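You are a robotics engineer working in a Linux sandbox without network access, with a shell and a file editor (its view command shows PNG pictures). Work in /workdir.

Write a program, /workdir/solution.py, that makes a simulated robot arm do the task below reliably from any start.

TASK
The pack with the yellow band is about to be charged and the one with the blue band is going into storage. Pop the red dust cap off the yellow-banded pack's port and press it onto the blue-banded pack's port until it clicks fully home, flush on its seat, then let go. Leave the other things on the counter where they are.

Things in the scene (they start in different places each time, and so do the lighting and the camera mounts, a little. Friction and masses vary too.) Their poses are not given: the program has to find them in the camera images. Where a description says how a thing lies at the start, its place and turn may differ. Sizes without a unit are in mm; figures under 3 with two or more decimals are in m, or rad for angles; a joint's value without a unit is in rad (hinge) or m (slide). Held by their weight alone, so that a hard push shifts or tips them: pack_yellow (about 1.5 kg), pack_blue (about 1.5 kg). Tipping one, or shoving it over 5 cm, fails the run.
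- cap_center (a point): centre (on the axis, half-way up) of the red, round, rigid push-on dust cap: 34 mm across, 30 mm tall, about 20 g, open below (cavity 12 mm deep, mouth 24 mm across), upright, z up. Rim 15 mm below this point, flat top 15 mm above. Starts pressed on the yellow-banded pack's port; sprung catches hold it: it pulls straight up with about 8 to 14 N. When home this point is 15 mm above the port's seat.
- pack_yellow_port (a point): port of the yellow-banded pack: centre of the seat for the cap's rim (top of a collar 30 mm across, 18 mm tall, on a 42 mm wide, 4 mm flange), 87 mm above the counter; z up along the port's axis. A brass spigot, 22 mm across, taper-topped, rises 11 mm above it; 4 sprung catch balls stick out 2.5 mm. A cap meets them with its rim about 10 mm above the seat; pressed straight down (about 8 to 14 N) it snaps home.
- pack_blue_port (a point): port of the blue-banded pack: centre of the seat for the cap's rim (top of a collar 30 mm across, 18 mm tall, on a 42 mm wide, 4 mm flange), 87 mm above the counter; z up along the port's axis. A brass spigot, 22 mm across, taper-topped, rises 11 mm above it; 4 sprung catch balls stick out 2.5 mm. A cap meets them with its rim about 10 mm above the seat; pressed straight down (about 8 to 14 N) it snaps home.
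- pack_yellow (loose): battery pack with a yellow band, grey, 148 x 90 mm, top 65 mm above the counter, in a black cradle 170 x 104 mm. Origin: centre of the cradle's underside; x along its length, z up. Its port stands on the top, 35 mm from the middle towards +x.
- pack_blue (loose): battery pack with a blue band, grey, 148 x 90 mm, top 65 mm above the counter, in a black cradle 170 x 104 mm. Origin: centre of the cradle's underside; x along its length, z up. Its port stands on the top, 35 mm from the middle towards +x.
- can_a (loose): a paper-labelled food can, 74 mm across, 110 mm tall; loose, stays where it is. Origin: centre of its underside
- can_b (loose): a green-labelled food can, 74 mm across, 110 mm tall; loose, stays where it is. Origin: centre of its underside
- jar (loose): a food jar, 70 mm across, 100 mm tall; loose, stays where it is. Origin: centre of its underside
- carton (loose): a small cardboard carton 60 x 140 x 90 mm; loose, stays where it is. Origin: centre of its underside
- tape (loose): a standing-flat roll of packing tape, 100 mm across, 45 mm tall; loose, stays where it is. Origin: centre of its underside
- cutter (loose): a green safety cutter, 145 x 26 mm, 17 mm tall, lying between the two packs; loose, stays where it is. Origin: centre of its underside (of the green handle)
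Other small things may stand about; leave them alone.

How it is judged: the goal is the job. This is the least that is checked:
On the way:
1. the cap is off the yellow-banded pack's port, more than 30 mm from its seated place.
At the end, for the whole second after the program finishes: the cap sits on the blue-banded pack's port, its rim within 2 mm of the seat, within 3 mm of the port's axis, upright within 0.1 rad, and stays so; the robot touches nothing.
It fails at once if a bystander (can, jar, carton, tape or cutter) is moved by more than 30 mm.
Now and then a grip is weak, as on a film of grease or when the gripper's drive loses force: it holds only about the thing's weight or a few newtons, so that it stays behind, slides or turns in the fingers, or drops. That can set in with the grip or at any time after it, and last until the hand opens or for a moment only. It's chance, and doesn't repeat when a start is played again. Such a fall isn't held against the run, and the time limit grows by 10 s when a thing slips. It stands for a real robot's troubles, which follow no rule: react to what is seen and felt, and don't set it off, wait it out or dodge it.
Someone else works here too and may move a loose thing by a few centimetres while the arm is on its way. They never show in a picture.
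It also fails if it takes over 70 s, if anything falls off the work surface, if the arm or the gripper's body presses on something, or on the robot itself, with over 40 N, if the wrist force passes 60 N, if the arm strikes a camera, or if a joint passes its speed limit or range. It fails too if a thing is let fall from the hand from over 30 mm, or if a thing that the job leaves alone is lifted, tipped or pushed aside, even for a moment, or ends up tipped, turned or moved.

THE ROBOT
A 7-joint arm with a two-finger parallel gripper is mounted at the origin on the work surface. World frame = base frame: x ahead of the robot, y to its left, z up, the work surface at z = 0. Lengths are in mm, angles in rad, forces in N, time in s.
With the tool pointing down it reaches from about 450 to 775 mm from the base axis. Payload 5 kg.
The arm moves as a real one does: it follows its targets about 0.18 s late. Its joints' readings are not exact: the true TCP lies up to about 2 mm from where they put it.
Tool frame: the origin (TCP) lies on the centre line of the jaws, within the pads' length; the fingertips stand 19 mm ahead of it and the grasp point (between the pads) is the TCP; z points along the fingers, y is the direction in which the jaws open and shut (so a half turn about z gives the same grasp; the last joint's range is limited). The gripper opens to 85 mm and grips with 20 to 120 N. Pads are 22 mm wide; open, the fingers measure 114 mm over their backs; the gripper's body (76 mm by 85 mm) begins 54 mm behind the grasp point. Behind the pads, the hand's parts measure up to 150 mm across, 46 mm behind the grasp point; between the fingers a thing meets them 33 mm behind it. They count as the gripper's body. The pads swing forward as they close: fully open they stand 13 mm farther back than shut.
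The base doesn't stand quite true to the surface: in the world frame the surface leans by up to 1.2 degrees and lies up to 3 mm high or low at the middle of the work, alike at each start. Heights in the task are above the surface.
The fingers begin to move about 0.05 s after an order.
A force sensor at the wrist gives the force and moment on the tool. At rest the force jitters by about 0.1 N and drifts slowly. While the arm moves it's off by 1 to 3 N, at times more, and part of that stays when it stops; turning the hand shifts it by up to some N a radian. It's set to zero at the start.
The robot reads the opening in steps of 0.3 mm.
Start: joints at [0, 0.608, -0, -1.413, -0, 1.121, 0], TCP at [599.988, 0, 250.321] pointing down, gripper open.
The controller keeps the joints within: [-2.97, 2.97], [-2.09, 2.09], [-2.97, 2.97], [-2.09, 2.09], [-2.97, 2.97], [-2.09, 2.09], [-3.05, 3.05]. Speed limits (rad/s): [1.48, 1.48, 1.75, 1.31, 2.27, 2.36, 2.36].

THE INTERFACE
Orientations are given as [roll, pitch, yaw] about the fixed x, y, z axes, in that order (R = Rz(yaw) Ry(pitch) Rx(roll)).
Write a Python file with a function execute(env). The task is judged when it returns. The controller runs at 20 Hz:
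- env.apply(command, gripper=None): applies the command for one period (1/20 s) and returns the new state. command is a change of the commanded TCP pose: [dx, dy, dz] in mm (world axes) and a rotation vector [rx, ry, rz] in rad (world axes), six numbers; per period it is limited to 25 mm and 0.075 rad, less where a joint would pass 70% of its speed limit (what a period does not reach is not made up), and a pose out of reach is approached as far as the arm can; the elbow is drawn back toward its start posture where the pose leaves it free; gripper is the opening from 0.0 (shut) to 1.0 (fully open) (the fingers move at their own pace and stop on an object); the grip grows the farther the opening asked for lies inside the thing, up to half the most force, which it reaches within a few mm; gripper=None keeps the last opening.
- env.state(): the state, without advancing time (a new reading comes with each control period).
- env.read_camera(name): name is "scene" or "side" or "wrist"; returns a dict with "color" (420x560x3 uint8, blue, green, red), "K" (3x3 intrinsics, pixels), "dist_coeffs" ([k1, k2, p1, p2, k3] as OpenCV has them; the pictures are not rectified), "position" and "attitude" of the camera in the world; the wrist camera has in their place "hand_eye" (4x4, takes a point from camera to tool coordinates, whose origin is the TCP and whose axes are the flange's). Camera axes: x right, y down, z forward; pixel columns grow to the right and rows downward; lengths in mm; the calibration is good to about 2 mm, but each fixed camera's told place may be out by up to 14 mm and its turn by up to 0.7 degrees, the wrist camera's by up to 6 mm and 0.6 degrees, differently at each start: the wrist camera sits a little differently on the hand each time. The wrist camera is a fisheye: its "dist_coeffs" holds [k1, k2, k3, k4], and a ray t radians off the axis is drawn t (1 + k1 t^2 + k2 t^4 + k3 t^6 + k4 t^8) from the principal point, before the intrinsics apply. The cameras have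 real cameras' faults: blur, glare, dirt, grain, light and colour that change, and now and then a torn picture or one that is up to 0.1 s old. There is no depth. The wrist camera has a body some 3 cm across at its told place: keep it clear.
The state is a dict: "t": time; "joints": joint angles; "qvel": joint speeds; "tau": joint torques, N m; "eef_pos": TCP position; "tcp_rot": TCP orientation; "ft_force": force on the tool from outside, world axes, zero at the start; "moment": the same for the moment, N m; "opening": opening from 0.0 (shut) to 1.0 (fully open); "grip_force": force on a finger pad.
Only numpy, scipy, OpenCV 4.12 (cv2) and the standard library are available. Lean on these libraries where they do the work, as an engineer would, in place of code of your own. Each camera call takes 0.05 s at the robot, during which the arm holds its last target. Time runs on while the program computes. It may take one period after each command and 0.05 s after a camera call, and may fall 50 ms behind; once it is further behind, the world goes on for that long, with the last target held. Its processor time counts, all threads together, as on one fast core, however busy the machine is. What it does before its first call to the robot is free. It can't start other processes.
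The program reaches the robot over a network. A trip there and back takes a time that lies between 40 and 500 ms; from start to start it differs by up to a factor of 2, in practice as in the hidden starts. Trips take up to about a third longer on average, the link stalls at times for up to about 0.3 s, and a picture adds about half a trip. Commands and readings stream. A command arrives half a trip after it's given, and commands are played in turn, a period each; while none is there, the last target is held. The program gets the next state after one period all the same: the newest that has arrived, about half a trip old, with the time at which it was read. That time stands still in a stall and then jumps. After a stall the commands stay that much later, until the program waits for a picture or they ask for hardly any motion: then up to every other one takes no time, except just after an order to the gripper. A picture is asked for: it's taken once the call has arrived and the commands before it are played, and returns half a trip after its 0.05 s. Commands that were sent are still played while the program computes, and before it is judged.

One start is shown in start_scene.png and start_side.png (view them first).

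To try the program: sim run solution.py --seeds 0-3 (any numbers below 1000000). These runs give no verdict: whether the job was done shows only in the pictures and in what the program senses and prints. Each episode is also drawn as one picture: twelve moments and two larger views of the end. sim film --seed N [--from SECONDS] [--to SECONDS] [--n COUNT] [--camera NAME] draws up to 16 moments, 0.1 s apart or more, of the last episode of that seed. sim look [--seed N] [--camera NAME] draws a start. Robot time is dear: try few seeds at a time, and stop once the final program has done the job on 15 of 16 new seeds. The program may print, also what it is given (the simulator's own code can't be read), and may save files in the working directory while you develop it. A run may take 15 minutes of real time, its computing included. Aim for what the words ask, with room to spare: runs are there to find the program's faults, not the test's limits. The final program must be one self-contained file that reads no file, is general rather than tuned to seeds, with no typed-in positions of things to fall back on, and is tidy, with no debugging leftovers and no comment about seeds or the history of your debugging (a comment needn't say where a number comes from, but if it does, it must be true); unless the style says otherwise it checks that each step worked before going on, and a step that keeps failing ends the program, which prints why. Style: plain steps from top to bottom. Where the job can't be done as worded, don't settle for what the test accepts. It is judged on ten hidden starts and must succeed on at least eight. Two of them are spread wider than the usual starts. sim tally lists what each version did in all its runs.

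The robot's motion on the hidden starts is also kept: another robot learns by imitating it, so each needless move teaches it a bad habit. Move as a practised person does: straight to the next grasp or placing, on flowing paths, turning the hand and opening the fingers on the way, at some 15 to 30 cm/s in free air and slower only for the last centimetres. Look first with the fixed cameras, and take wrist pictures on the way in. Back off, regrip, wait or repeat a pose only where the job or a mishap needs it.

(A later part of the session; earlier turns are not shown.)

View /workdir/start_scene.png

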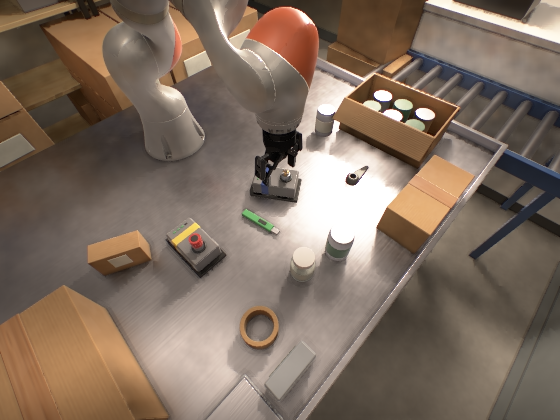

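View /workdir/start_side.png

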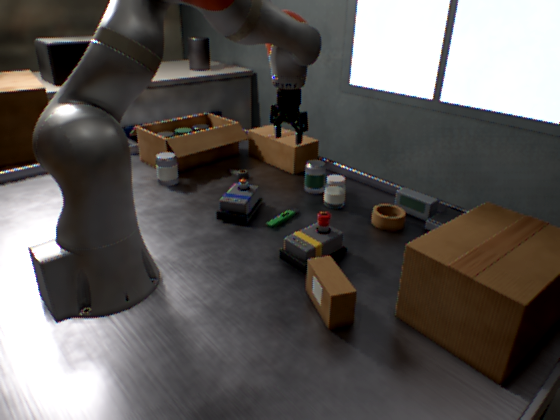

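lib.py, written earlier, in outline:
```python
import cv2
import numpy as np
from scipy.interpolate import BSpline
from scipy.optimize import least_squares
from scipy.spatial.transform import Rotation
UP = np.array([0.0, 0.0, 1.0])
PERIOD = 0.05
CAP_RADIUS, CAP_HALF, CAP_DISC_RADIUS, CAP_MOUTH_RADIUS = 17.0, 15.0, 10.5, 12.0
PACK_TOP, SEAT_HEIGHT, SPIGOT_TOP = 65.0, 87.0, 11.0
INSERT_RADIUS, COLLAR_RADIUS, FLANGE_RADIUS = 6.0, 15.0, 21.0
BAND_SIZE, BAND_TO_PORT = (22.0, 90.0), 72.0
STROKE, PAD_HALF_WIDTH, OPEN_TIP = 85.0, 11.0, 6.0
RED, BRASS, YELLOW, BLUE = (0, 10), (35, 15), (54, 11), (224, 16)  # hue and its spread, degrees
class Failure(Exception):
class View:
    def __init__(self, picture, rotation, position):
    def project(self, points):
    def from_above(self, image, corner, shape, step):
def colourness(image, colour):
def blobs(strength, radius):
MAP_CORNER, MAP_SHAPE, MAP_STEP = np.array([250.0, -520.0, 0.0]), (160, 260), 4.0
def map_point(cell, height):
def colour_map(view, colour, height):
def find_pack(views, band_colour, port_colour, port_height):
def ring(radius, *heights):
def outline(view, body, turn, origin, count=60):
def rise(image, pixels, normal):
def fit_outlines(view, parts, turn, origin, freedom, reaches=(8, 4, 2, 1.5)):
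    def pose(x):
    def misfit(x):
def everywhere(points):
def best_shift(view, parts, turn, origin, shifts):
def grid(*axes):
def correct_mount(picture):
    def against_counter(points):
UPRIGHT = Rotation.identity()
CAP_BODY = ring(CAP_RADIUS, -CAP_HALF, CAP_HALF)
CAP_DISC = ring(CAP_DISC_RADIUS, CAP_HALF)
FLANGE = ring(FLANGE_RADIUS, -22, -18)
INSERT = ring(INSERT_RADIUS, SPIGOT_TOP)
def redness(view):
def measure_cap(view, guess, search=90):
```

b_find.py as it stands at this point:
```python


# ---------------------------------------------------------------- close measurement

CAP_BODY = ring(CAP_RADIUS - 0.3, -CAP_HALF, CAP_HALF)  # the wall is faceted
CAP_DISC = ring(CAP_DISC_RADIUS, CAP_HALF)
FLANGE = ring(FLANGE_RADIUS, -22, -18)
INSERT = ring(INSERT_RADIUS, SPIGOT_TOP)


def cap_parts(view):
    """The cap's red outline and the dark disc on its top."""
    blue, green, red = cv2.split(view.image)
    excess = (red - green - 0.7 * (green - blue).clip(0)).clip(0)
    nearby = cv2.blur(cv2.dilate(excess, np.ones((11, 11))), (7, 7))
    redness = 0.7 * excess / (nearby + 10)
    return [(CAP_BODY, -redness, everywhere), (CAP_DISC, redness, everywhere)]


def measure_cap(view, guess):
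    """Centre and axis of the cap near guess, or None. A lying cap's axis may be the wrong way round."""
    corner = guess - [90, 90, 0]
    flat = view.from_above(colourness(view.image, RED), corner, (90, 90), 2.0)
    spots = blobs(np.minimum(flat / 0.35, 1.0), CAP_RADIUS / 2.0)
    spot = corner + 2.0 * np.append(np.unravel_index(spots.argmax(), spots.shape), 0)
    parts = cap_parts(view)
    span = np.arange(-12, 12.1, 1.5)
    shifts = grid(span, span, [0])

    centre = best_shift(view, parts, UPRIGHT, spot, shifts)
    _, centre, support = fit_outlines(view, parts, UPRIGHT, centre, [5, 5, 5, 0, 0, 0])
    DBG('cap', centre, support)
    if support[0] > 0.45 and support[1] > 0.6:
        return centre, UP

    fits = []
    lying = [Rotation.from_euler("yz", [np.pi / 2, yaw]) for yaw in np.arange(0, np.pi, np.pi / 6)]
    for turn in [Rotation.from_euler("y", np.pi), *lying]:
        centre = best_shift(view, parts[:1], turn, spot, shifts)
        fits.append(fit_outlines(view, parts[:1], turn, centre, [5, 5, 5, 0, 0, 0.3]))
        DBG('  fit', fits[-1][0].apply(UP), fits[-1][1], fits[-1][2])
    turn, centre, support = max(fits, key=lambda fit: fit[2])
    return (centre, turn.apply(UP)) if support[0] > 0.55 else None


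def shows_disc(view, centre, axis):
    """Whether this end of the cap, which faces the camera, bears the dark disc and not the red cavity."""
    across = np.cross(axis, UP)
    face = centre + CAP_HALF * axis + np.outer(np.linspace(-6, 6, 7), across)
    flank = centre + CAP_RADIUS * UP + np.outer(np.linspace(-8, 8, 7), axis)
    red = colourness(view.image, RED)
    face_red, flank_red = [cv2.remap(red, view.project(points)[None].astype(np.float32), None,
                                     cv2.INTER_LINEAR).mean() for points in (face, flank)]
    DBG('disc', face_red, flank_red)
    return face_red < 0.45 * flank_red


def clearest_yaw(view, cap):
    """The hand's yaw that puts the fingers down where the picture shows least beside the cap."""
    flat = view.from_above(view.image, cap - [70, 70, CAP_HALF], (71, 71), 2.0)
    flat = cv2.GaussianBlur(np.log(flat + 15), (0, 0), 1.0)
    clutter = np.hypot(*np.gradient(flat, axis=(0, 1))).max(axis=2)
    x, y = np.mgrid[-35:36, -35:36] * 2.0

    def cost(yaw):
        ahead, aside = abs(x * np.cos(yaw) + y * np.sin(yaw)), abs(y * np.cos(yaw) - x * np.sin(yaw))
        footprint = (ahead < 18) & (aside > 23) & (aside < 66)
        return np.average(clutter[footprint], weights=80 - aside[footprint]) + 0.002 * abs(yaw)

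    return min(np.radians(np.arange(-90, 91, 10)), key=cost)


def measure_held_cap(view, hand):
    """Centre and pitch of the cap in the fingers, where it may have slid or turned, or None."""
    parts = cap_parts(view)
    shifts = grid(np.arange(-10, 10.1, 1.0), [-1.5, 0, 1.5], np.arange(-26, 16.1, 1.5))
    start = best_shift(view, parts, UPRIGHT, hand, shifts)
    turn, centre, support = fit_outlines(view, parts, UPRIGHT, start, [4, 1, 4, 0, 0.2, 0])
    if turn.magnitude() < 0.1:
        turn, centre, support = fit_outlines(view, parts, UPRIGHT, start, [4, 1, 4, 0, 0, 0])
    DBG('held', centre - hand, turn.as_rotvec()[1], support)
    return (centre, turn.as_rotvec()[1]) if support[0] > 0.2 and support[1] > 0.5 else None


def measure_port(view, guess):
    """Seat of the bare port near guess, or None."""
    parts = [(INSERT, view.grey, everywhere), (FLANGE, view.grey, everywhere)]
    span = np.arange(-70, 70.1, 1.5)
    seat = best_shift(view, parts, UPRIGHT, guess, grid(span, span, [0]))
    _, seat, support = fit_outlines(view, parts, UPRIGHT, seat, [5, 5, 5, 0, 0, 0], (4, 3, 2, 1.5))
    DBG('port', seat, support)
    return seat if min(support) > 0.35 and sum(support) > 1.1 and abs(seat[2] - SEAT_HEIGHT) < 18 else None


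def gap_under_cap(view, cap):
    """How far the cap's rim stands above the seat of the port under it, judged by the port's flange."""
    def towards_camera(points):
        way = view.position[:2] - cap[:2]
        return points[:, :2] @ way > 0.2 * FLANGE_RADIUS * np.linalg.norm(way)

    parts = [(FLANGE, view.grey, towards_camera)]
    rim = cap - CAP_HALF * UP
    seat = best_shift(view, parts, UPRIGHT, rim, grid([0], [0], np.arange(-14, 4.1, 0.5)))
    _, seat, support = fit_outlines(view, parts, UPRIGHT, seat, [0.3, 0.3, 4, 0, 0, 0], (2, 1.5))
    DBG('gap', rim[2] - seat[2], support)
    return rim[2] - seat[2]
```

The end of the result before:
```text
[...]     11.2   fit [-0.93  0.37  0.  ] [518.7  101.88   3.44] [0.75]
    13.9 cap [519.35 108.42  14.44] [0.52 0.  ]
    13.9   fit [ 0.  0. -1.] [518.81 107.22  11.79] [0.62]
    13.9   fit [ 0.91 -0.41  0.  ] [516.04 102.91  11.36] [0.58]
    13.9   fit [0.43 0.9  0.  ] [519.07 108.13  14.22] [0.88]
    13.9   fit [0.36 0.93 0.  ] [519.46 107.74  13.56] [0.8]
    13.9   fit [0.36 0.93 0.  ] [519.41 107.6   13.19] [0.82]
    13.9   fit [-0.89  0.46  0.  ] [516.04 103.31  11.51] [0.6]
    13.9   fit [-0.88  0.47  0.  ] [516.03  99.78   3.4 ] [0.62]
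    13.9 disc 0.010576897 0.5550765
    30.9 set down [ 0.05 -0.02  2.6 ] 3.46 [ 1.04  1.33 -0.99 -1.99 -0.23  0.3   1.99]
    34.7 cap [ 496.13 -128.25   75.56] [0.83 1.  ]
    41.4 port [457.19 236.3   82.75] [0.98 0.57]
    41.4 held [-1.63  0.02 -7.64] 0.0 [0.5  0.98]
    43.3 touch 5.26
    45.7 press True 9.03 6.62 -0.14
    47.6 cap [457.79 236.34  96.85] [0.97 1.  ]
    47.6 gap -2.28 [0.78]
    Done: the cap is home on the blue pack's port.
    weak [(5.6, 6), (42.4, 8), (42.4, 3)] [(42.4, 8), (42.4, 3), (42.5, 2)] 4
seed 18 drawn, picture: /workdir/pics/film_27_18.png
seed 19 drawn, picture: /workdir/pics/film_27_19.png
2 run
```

```bash
cd /workdir; sed -i "s|^_name = .*|import random as _rnd\n_name = 'data/r%03d.pkl' % (100 + int.from_bytes(_os.urandom(2)) % 9000)|" z_rec.py; python3 -c "
import pickle,cv2,numpy as np
R=pickle.load(open('data/r020.pkl','rb'))
a=[(p['color'],s) for n,p,s in R['pics'] if n=='wrist']
print([round(s['t'],1) for p,s in a])
im=[p for p,s in a[2:8]]
cv2.imwrite('v.png',np.vstack([np.hstack(im[:3]),np.hstack(im[3:])]))
for c,g,s in R['log'][250:900:10]: print('%.1f'%s['t'],s['eef_pos'].round(),s['tcp_rot'].round(2),s['joints'].round(2),s['ft_force'].round(),round(s['opening']*85))
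"; sim film --seed 18 --from 11 --to 44 --n 16 --camera side
```

View /workdir/v.png

```text
[1.4, 3.9, 8.5, 10.2, 12.1, 14.4, 42.1, 45.4, 63.8]
18.4 [579.  69. 160.] [3.14 0.13 1.64] [ 0.01  0.71  0.25 -1.53 -0.35  0.96 -1.22] [ 0. -1. -0.] 48
18.9 [576.  71. 160.] [3.14 0.15 2.02] [ 0.01  0.68  0.26 -1.59 -0.4   0.89 -1.55] [ 0. -1. -1.] 48
19.4 [573.  73. 160.] [3.14 0.17 2.31] [ 0.01  0.65  0.26 -1.65 -0.42  0.82 -1.82] [ 1. -1.  0.] 48
19.9 [572.  74. 160.] [-3.14  0.17  2.44] [ 0.02  0.64  0.24 -1.67 -0.4   0.78 -1.96] [ 0. -1.  0.] 48
20.4 [572.  74. 140.] [-3.14  0.18  2.52] [ 0.05  0.66  0.19 -1.69 -0.38  0.71 -2.05] [ 1. -1.  1.] 48
20.8 [572.  75.  77.] [-3.14  0.18  2.53] [ 0.11  0.76  0.11 -1.7  -0.38  0.59 -2.03] [ 1. -0.  0.] 48
21.4 [572.  75.  21.] [-3.14  0.18  2.53] [ 0.16  0.87  0.05 -1.69 -0.36  0.48 -2.03] [ 0. -1.  0.] 48
21.8 [572.  74.  15.] [-3.14  0.18  2.53] [ 0.18  0.88  0.02 -1.69 -0.33  0.47 -2.05] [-10.  -3.  38.] 29
22.4 [572.  74.  16.] [-3.14  0.18  2.53] [ 0.19  0.88  0.   -1.69 -0.29  0.47 -2.08] [ 1.  0. -1.] 29
22.9 [572.  75.  96.] [-3.14  0.18  2.53] [ 0.18  0.73  0.01 -1.7  -0.25  0.61 -2.14] [ 1. -1.  1.] 29
23.4 [572.  75. 159.] [-3.14  0.18  2.52] [ 0.18  0.62  0.02 -1.68 -0.21  0.73 -2.18] [ 0. -0. -0.] 29
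23.8 [571.  72. 160.] [3.14 0.16 2.48] [ 0.19  0.62 -0.   -1.67 -0.18  0.75 -2.17] [ 1. -1.  0.] 29
24.4 [570.  65. 160.] [3.14 0.12 2.35] [ 0.18  0.63 -0.02 -1.64 -0.11  0.79 -2.12] [ 0. -0. -0.] 29
24.9 [568.  56. 160.] [3.13 0.06 2.18] [ 0.15  0.65 -0.03 -1.62 -0.04  0.84 -2.04] [ 1.  0. -0.] 29
25.4 [565.  45. 160.] [ 3.13 -0.02  1.96] [ 0.1   0.65 -0.04 -1.6   0.06  0.88 -1.93] [ 1. -0. -0.] 29
25.8 [563.  33. 160.] [ 3.12 -0.1   1.73] [ 0.04  0.65 -0.04 -1.62  0.16  0.88 -1.83] [0. 0. 1.] 29
26.3 [560.  17. 160.] [ 3.11 -0.2   1.43] [-0.05  0.63 -0.03 -1.67  0.3   0.82 -1.7 ] [ 0. -0.  0.] 29
26.8 [556.  -0. 160.] [ 3.1  -0.32  1.11] [-0.15  0.58  0.01 -1.78  0.45  0.69 -1.58] [ 1. -0. -1.] 29
27.3 [553. -17. 160.] [ 3.09 -0.43  0.79] [-0.25  0.54  0.07 -1.91  0.64  0.5  -1.51] [-0.  0. -1.] 29
27.9 [550. -35. 160.] [ 3.08 -0.55  0.46] [-0.42  0.5   0.26 -2.06  0.93  0.2  -1.55] [0. 1. 0.] 29
28.4 [571. -57. 161.] [ 3.08 -0.63  0.16] [-0.66  0.58  0.6  -2.09  1.06 -0.16 -1.48] [ 1. -0. -1.] 29
28.9 [590. -75. 163.] [ 3.07 -0.72 -0.12] [-0.68  0.67  0.73 -2.09  1.02 -0.5  -1.22] [ 1. -0.  1.] 29
29.4 [591. -89. 163.] [ 3.06 -0.81 -0.38] [-0.52  0.69  0.65 -2.09  1.05 -0.75 -0.95] [ 1. -0.  0.] 29
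29.8 [ 589. -101.  163.] [ 3.04 -0.89 -0.59] [-0.3   0.7   0.48 -2.05  1.18 -0.89 -0.78] [-0. -0. -0.] 29
30.3 [ 587. -109.  163.] [ 3.03 -0.94 -0.74] [-0.13  0.72  0.34 -1.99  1.32 -0.97 -0.71] [ 0. -0. -1.] 29
30.9 [ 586. -116.  163.] [ 3.02 -0.99 -0.86] [ 0.01  0.75  0.21 -1.92  1.46 -1.01 -0.67] [ 1. -0.  0.] 29
31.3 [ 585. -119.  163.] [ 3.02 -1.   -0.91] [ 0.08  0.76  0.13 -1.9   1.53 -1.   -0.67] [ 1. -1. -0.] 29
31.9 [ 585. -119.  163.] [ 3.02 -1.01 -0.91] [ 0.16  0.76  0.04 -1.9   1.56 -0.95 -0.66] [ 0. -1. -0.] 29
32.3 [ 585. -119.  163.] [ 3.02 -1.01 -0.91] [ 0.2   0.76 -0.02 -1.9   1.58 -0.92 -0.66] [ 1. -1.  1.] 29
32.9 [ 556. -115.  136.] [ 3.1  -1.03 -1.  ] [ 0.28  0.8  -0.08 -1.97  1.53 -0.91 -0.45] [-0. -1. -0.] 29
33.4 [ 535. -112.   92.] [ 3.1  -1.03 -1.  ] [ 0.34  0.9  -0.12 -2.    1.48 -0.89 -0.3 ] [ 0. -1. -0.] 29
33.9 [ 534. -112.   90.] [ 3.1  -1.03 -1.  ] [ 0.36  0.91 -0.15 -2.    1.48 -0.88 -0.29] [ 1. -1. -0.] 29
34.3 [ 534. -112.   89.] [ 3.1  -1.03 -1.  ] [ 0.39  0.91 -0.19 -2.    1.5  -0.85 -0.29] [ 1. -1.  0.] 29
34.9 [ 534. -112.   88.] [ 3.1  -1.03 -1.  ] [ 0.43  0.92 -0.23 -2.    1.51 -0.82 -0.28] [ 0. -1.  0.] 29
35.4 [ 534. -112.   87.] [ 3.1  -1.03 -1.  ] [ 0.47  0.93 -0.28 -2.    1.53 -0.78 -0.28] [ 1. -1.  0.] 29
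35.9 [ 534. -112.   86.] [ 3.1  -1.03 -1.  ] [ 0.5   0.94 -0.31 -1.99  1.55 -0.76 -0.27] [ 1. -1.  0.] 29
36.4 [ 534. -112.   85.] [ 3.1  -1.03 -1.  ] [ 0.52  0.95 -0.34 -1.99  1.56 -0.74 -0.27] [ 1. -1.  0.] 29
36.8 [ 534. -112.   84.] [ 3.1  -1.03 -1.  ] [ 0.53  0.96 -0.35 -1.99  1.56 -0.73 -0.27] [ 1. -1.  0.] 29
37.4 [ 534. -112.   83.] [ 3.1  -1.03 -1.  ] [ 0.54  0.96 -0.37 -1.99  1.57 -0.71 -0.27] [ 1. -0.  0.] 29
37.9 [ 534. -112.   82.] [ 3.1  -1.04 -1.  ] [ 0.55  0.97 -0.38 -1.99  1.57 -0.71 -0.26] [-0. -0.  5.] 29
38.4 [ 534. -112.   82.] [ 3.1  -1.03 -1.  ] [ 0.56  0.97 -0.39 -1.99  1.58 -0.7  -0.26] [ 0. -0.  0.] 40
38.9 [ 534. -112.   83.] [ 3.1  -1.03 -1.  ] [ 0.56  0.97 -0.39 -1.99  1.58 -0.7  -0.27] [ 1. -1. -0.] 48
39.4 [ 531. -107.   87.] [ 3.1  -0.95 -1.  ] [ 0.53  0.91 -0.38 -2.    1.62 -0.63 -0.36] [ 1. -1.  0.] 48
39.9 [526. -99.  98.] [ 3.11 -0.76 -1.01] [ 0.4   0.76 -0.3  -2.01  1.8  -0.53 -0.67] [ 2. -1. -0.] 48
40.3 [523. -94. 117.] [ 3.12 -0.51 -1.02] [ 0.1   0.63 -0.05 -1.96  2.17 -0.53 -1.2 ] [ 0. -0. -0.] 48
40.8 [521. -91. 135.] [ 3.13 -0.28 -1.02] [-0.25  0.59  0.26 -1.87  2.48 -0.65 -1.63] [ 1. -1. -1.] 48
41.3 [521. -89. 153.] [ 3.14 -0.07 -1.02] [-0.54  0.65  0.54 -1.76  2.63 -0.84 -1.87] [ 1. -0. -0.] 48
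42.6 [521. -89. 160.] [ 3.14  0.01 -1.02] [-0.7   0.72  0.74 -1.71  2.57 -0.95 -1.86] [ 1.  0. -0.] 48
43.1 [520. -91. 160.] [ 3.14  0.   -1.13] [-0.71  0.72  0.75 -1.72  2.55 -0.94 -1.74] [ 0.  0. -0.] 64
43.5 [517. -98. 160.] [-3.14 -0.   -1.43] [-0.72  0.71  0.74 -1.73  2.56 -0.93 -1.45] [1. 0. 0.] 64
44.1 [ 513. -109.  160.] [-3.14 -0.   -1.94] [-0.71  0.69  0.7  -1.74  2.6  -0.92 -0.99] [1. 0. 0.] 64
44.6 [ 508. -119.  160.] [-3.14 -0.   -2.37] [-0.72  0.68  0.68 -1.74  2.62 -0.91 -0.59] [ 1. -0. -0.] 64
45.9 [ 506. -124.  160.] [-3.14  0.   -2.61] [-0.79  0.71  0.76 -1.75  2.55 -0.93 -0.32] [ 1. -0. -0.] 64
46.3 [ 518. -117.  160.] [-3.14  0.08 -2.63] [-0.84  0.72  0.81 -1.77  2.54 -0.86 -0.29] [ 0. -1. -1.] 48
46.8 [ 531. -110.  160.] [ 3.14  0.17 -2.65] [-0.91  0.75  0.9  -1.79  2.48 -0.79 -0.23] [ 1. -0. -0.] 48
47.4 [ 532. -110.  143.] [-3.14  0.18 -2.65] [-0.93  0.8   0.93 -1.8   2.39 -0.77 -0.18] [ 1. -1.  1.] 48
47.9 [ 533. -109.   88.] [ 3.14  0.18 -2.65] [-0.89  0.9   0.87 -1.81  2.27 -0.69 -0.09] [ 1. -1. -0.] 48
48.4 [ 533. -109.   86.] [-3.14  0.18 -2.65] [-0.91  0.92  0.89 -1.81  2.23 -0.7  -0.07] [-4. -0. 18.] 32
48.9 [ 533. -109.  107.] [ 3.14  0.18 -2.65] [-0.94  0.9   0.94 -1.81  2.25 -0.75 -0.08] [ 0. -1. -1.] 32
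49.4 [ 533. -109.  158.] [-3.14  0.18 -2.65] [-1.    0.84  1.04 -1.8   2.32 -0.85 -0.12] [ 1. -1. -0.] 32
49.9 [ 533. -109.  160.] [-3.14  0.15 -2.6 ] [-0.98  0.86  1.05 -1.77  2.31 -0.91 -0.16] [ 1. -0. -0.] 32
50.4 [ 533. -109.  160.] [-3.14  0.07 -2.5 ] [-0.93  0.87  1.04 -1.71  2.31 -1.01 -0.25] [ 1.  0. -0.] 32
50.9 [ 533. -109.  160.] [-3.14 -0.05 -2.34] [-0.83  0.89  1.   -1.65  2.29 -1.14 -0.38] [ 1. -0. -0.] 32
51.4 [ 534. -110.  160.] [-3.14 -0.2  -2.14] [-0.71  0.88  0.93 -1.6   2.25 -1.24 -0.51] [ 1. -0. -1.] 32
51.9 [ 534. -110.  160.] [-3.14 -0.36 -1.94] [-0.58  0.86  0.83 -1.6   2.18 -1.29 -0.63] [ 1. -0.  0.] 32
picture: /workdir/pics/part_2_18.png
```

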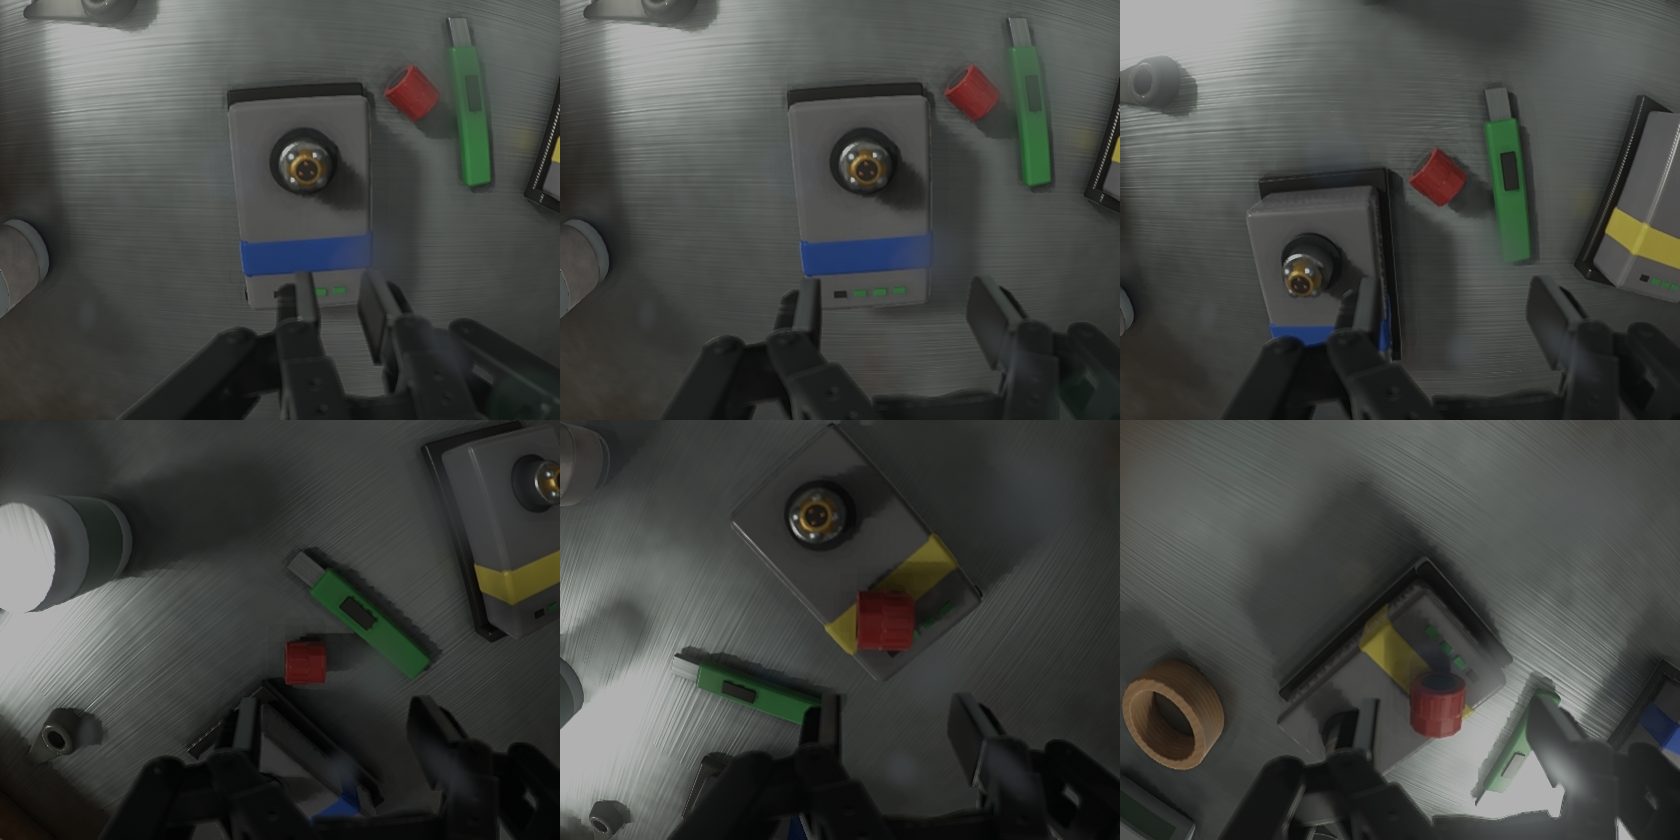

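```bash
cd /workdir; python3 - <<'E'
s=open('b_find.py').read()
s=s.replace('''fits.append(fit_outlines(view, parts[:1], turn, centre, [5, 5, 5, 0, 0, 0.3]))''','''fits.append(fit_outlines(view, parts[:1], turn, centre, [5, 5, 0.7, 0, 0, 0.3], (6, 4, 2, 2, 1.5)))''')
open('b_find.py','w').write(s)
E
(cat a_vision.py b_find.py; echo "def DBG(*a): print(*[np.round(np.array(x,float),2) if isinstance(x,(list,np.ndarray,float)) else x for x in a])") > lib.py; cat > t4.py <<'E'
from lib import *
import pickle
np.set_printoptions(suppress=True,precision=2)
def views(k):
    R=pickle.load(open('data/r%03d.pkl'%k,'rb'));W=[(p,s) for n,p,s in R['pics'] if n=='wrist'];H=correct_mount(W[0][0]);o=[]
    for p,s in W:
        Q=Rotation.from_euler('xyz',s['tcp_rot']).as_matrix();o.append(View(p,Q@H[:3,:3],s['eef_pos']+Q@H[:3,3]))
    return o
if __name__=='__main__':
  for k,i,g in [(19,2,(539,129,10)),(19,3,(539,129,10)),(20,3,(575,77,10)),(20,4,(575,77,10)),(20,5,(575,77,10)),(20,6,(532,-109,76)),(20,7,(532,-109,76))]:
    v=views(k)[i];print('==',k,i,measure_cap(v,np.array(g,float)))
E
python3 t4.py
```

```text
mount [  79.82  -20.39 -123.32] [0.88 0.84]
cap [538.49 126.53   8.16] [0.97 0.18]
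  fit [ 0. -0. -1.] [538.45 127.31  10.  ] [0.95]
  fit [1.  0.1 0. ] [538.67 130.92  22.  ] [0.53]
  fit [0.96 0.27 0.  ] [539.51 125.03  10.11] [0.5]
  fit [-0.03  1.    0.  ] [538.47 127.06   9.66] [0.65]
  fit [-0.09  1.    0.  ] [538.69 123.52   2.  ] [0.52]
  fit [-0.08  1.    0.  ] [538.45 124.47   3.4 ] [0.58]
  fit [-0.78  0.63  0.  ] [535.53 124.49   9.9 ] [0.47]
== 19 2 (array([538.45, 127.31,  10.  ]), array([ 0., -0., -1.]))
mount [  79.82  -20.39 -123.32] [0.88 0.84]
cap [539.77 128.76   7.08] [0.88 0.02]
  fit [ 0. -0. -1.] [540.31 128.94   9.98] [0.88]
  fit [0.99 0.13 0.  ] [534.12 126.8  -13.74] [0.57]
  fit [0.96 0.29 0.  ] [534.06 125.18 -15.18] [0.53]
  fit [0.14 0.99 0.  ] [538.27 129.53   9.57] [0.42]
  fit [-0.09  1.    0.  ] [536.17 128.6    2.75] [0.33]
  fit [-0.18  0.98  0.  ] [537.53 129.02   9.74] [0.37]
  fit [-0.99  0.12  0.  ] [536.79 127.64  -1.8 ] [0.52]
== 19 3 (array([540.31, 128.94,   9.98]), array([ 0., -0., -1.]))
mount [  81.32  -24.48 -118.74] [0.84 0.6 ]
cap [573.18  59.05 -27.26] [0.37 0.  ]
  fit [-0.  0. -1.] [573.35  75.76   9.99] [0.42]
  fit [ 0.8 -0.6  0. ] [572.95  71.26   9.91] [0.63]
  fit [0.63 0.78 0.  ] [574.77  73.97   9.83] [0.7]
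  fit [0.62 0.78 0.  ] [574.73  74.02   9.95] [0.75]
  fit [0.6 0.8 0. ] [574.83  74.84  11.52] [0.82]
  fit [-0.74  0.67  0.  ] [572.74  64.79 -10.01] [0.57]
  fit [-0.74  0.67  0.  ] [572.64  65.13  -8.96] [0.5]
== 20 3 (array([574.83,  74.84,  11.52]), array([0.6, 0.8, 0. ]))
mount [  81.32  -24.48 -118.74] [0.84 0.6 ]
cap [571.27  71.84  -5.59] [0.55 0.  ]
  fit [ 0.  0. -1.] [576.33  75.93  10.09] [0.4]
  fit [ 0.77 -0.63  0.  ] [574.51  73.69   9.82] [0.55]
  fit [0.65 0.76 0.  ] [573.91  75.29   5.3 ] [0.67]
  fit [0.65 0.76 0.  ] [573.98  75.35   5.63] [0.67]
  fit [0.62 0.78 0.  ] [574.91  75.69   9.26] [0.72]
  fit [-0.79  0.62  0.  ] [572.53  72.76   3.04] [0.62]
  fit [-0.79  0.61  0.  ] [572.58  72.75   3.34] [0.58]
== 20 4 (array([574.91,  75.69,   9.26]), array([0.62, 0.78, 0.  ]))
mount [  81.32  -24.48 -118.74] [0.84 0.6 ]
cap [570.22  79.35  -5.51] [0.57 0.  ]
  fit [ 0. -0. -1.] [577.49  74.98  10.01] [0.53]
  fit [ 0.99 -0.13  0.  ] [552.84  88.43 -47.61] [0.42]
  fit [0.64 0.77 0.  ] [575.    77.42   9.85] [0.95]
  fit [0.63 0.77 0.  ] [575.02  77.42   9.94] [0.93]
  fit [0.64 0.77 0.  ] [575.06  77.37   9.98] [0.95]
  fit [-0.78  0.63  0.  ] [567.6   81.17  -9.9 ] [0.5]
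  fit [-0.77  0.64  0.  ] [567.03  81.48 -11.55] [0.65]
== 20 5 (array([575.  ,  77.42,   9.85]), array([0.64, 0.77, 0.  ]))
mount [  81.32  -24.48 -118.74] [0.84 0.6 ]
cap [ 528.   -106.67   59.89] [0.52 0.  ]
  fit [ 0. -0. -1.] [ 532.87 -111.11   75.66] [0.43]
  fit [0.85 0.52 0.  ] [ 531.76 -108.68   75.92] [0.68]
  fit [0.85 0.52 0.  ] [ 531.77 -108.7    75.96] [0.7]
  fit [0.85 0.52 0.  ] [ 531.83 -108.72   76.01] [0.72]
  fit [-0.53  0.85  0.  ] [ 528.5 -107.6   66.1] [0.58]
  fit [-0.53  0.85  0.  ] [ 528.66 -107.67   66.9 ] [0.62]
  fit [-0.54  0.84  0.  ] [ 529.03 -108.16   67.61] [0.67]
== 20 6 (array([ 531.83, -108.72,   76.01]), array([0.85, 0.52, 0.  ]))
mount [  81.32  -24.48 -118.74] [0.84 0.6 ]
cap [ 534.   -108.88   75.89] [0.58 0.  ]
  fit [ 0. -0. -1.] [ 533.9  -109.2    76.22] [0.58]
  fit [0.88 0.47 0.  ] [ 533.3  -108.65   76.58] [0.92]
  fit [0.87 0.5  0.  ] [ 533.55 -108.56   76.19] [0.87]
  fit [0.86 0.51 0.  ] [ 533.44 -108.74   76.3 ] [0.92]
  fit [-0.36  0.93  0.  ] [ 546.09 -100.86   63.4 ] [0.55]
  fit [-0.35  0.94  0.  ] [547.57 -99.09  58.92] [0.5]
  fit [-0.53  0.85  0.  ] [ 539.44 -107.2    76.16] [0.5]
== 20 7 (array([ 533.3 , -108.65,   76.58]), array([0.88, 0.47, 0.  ]))
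```

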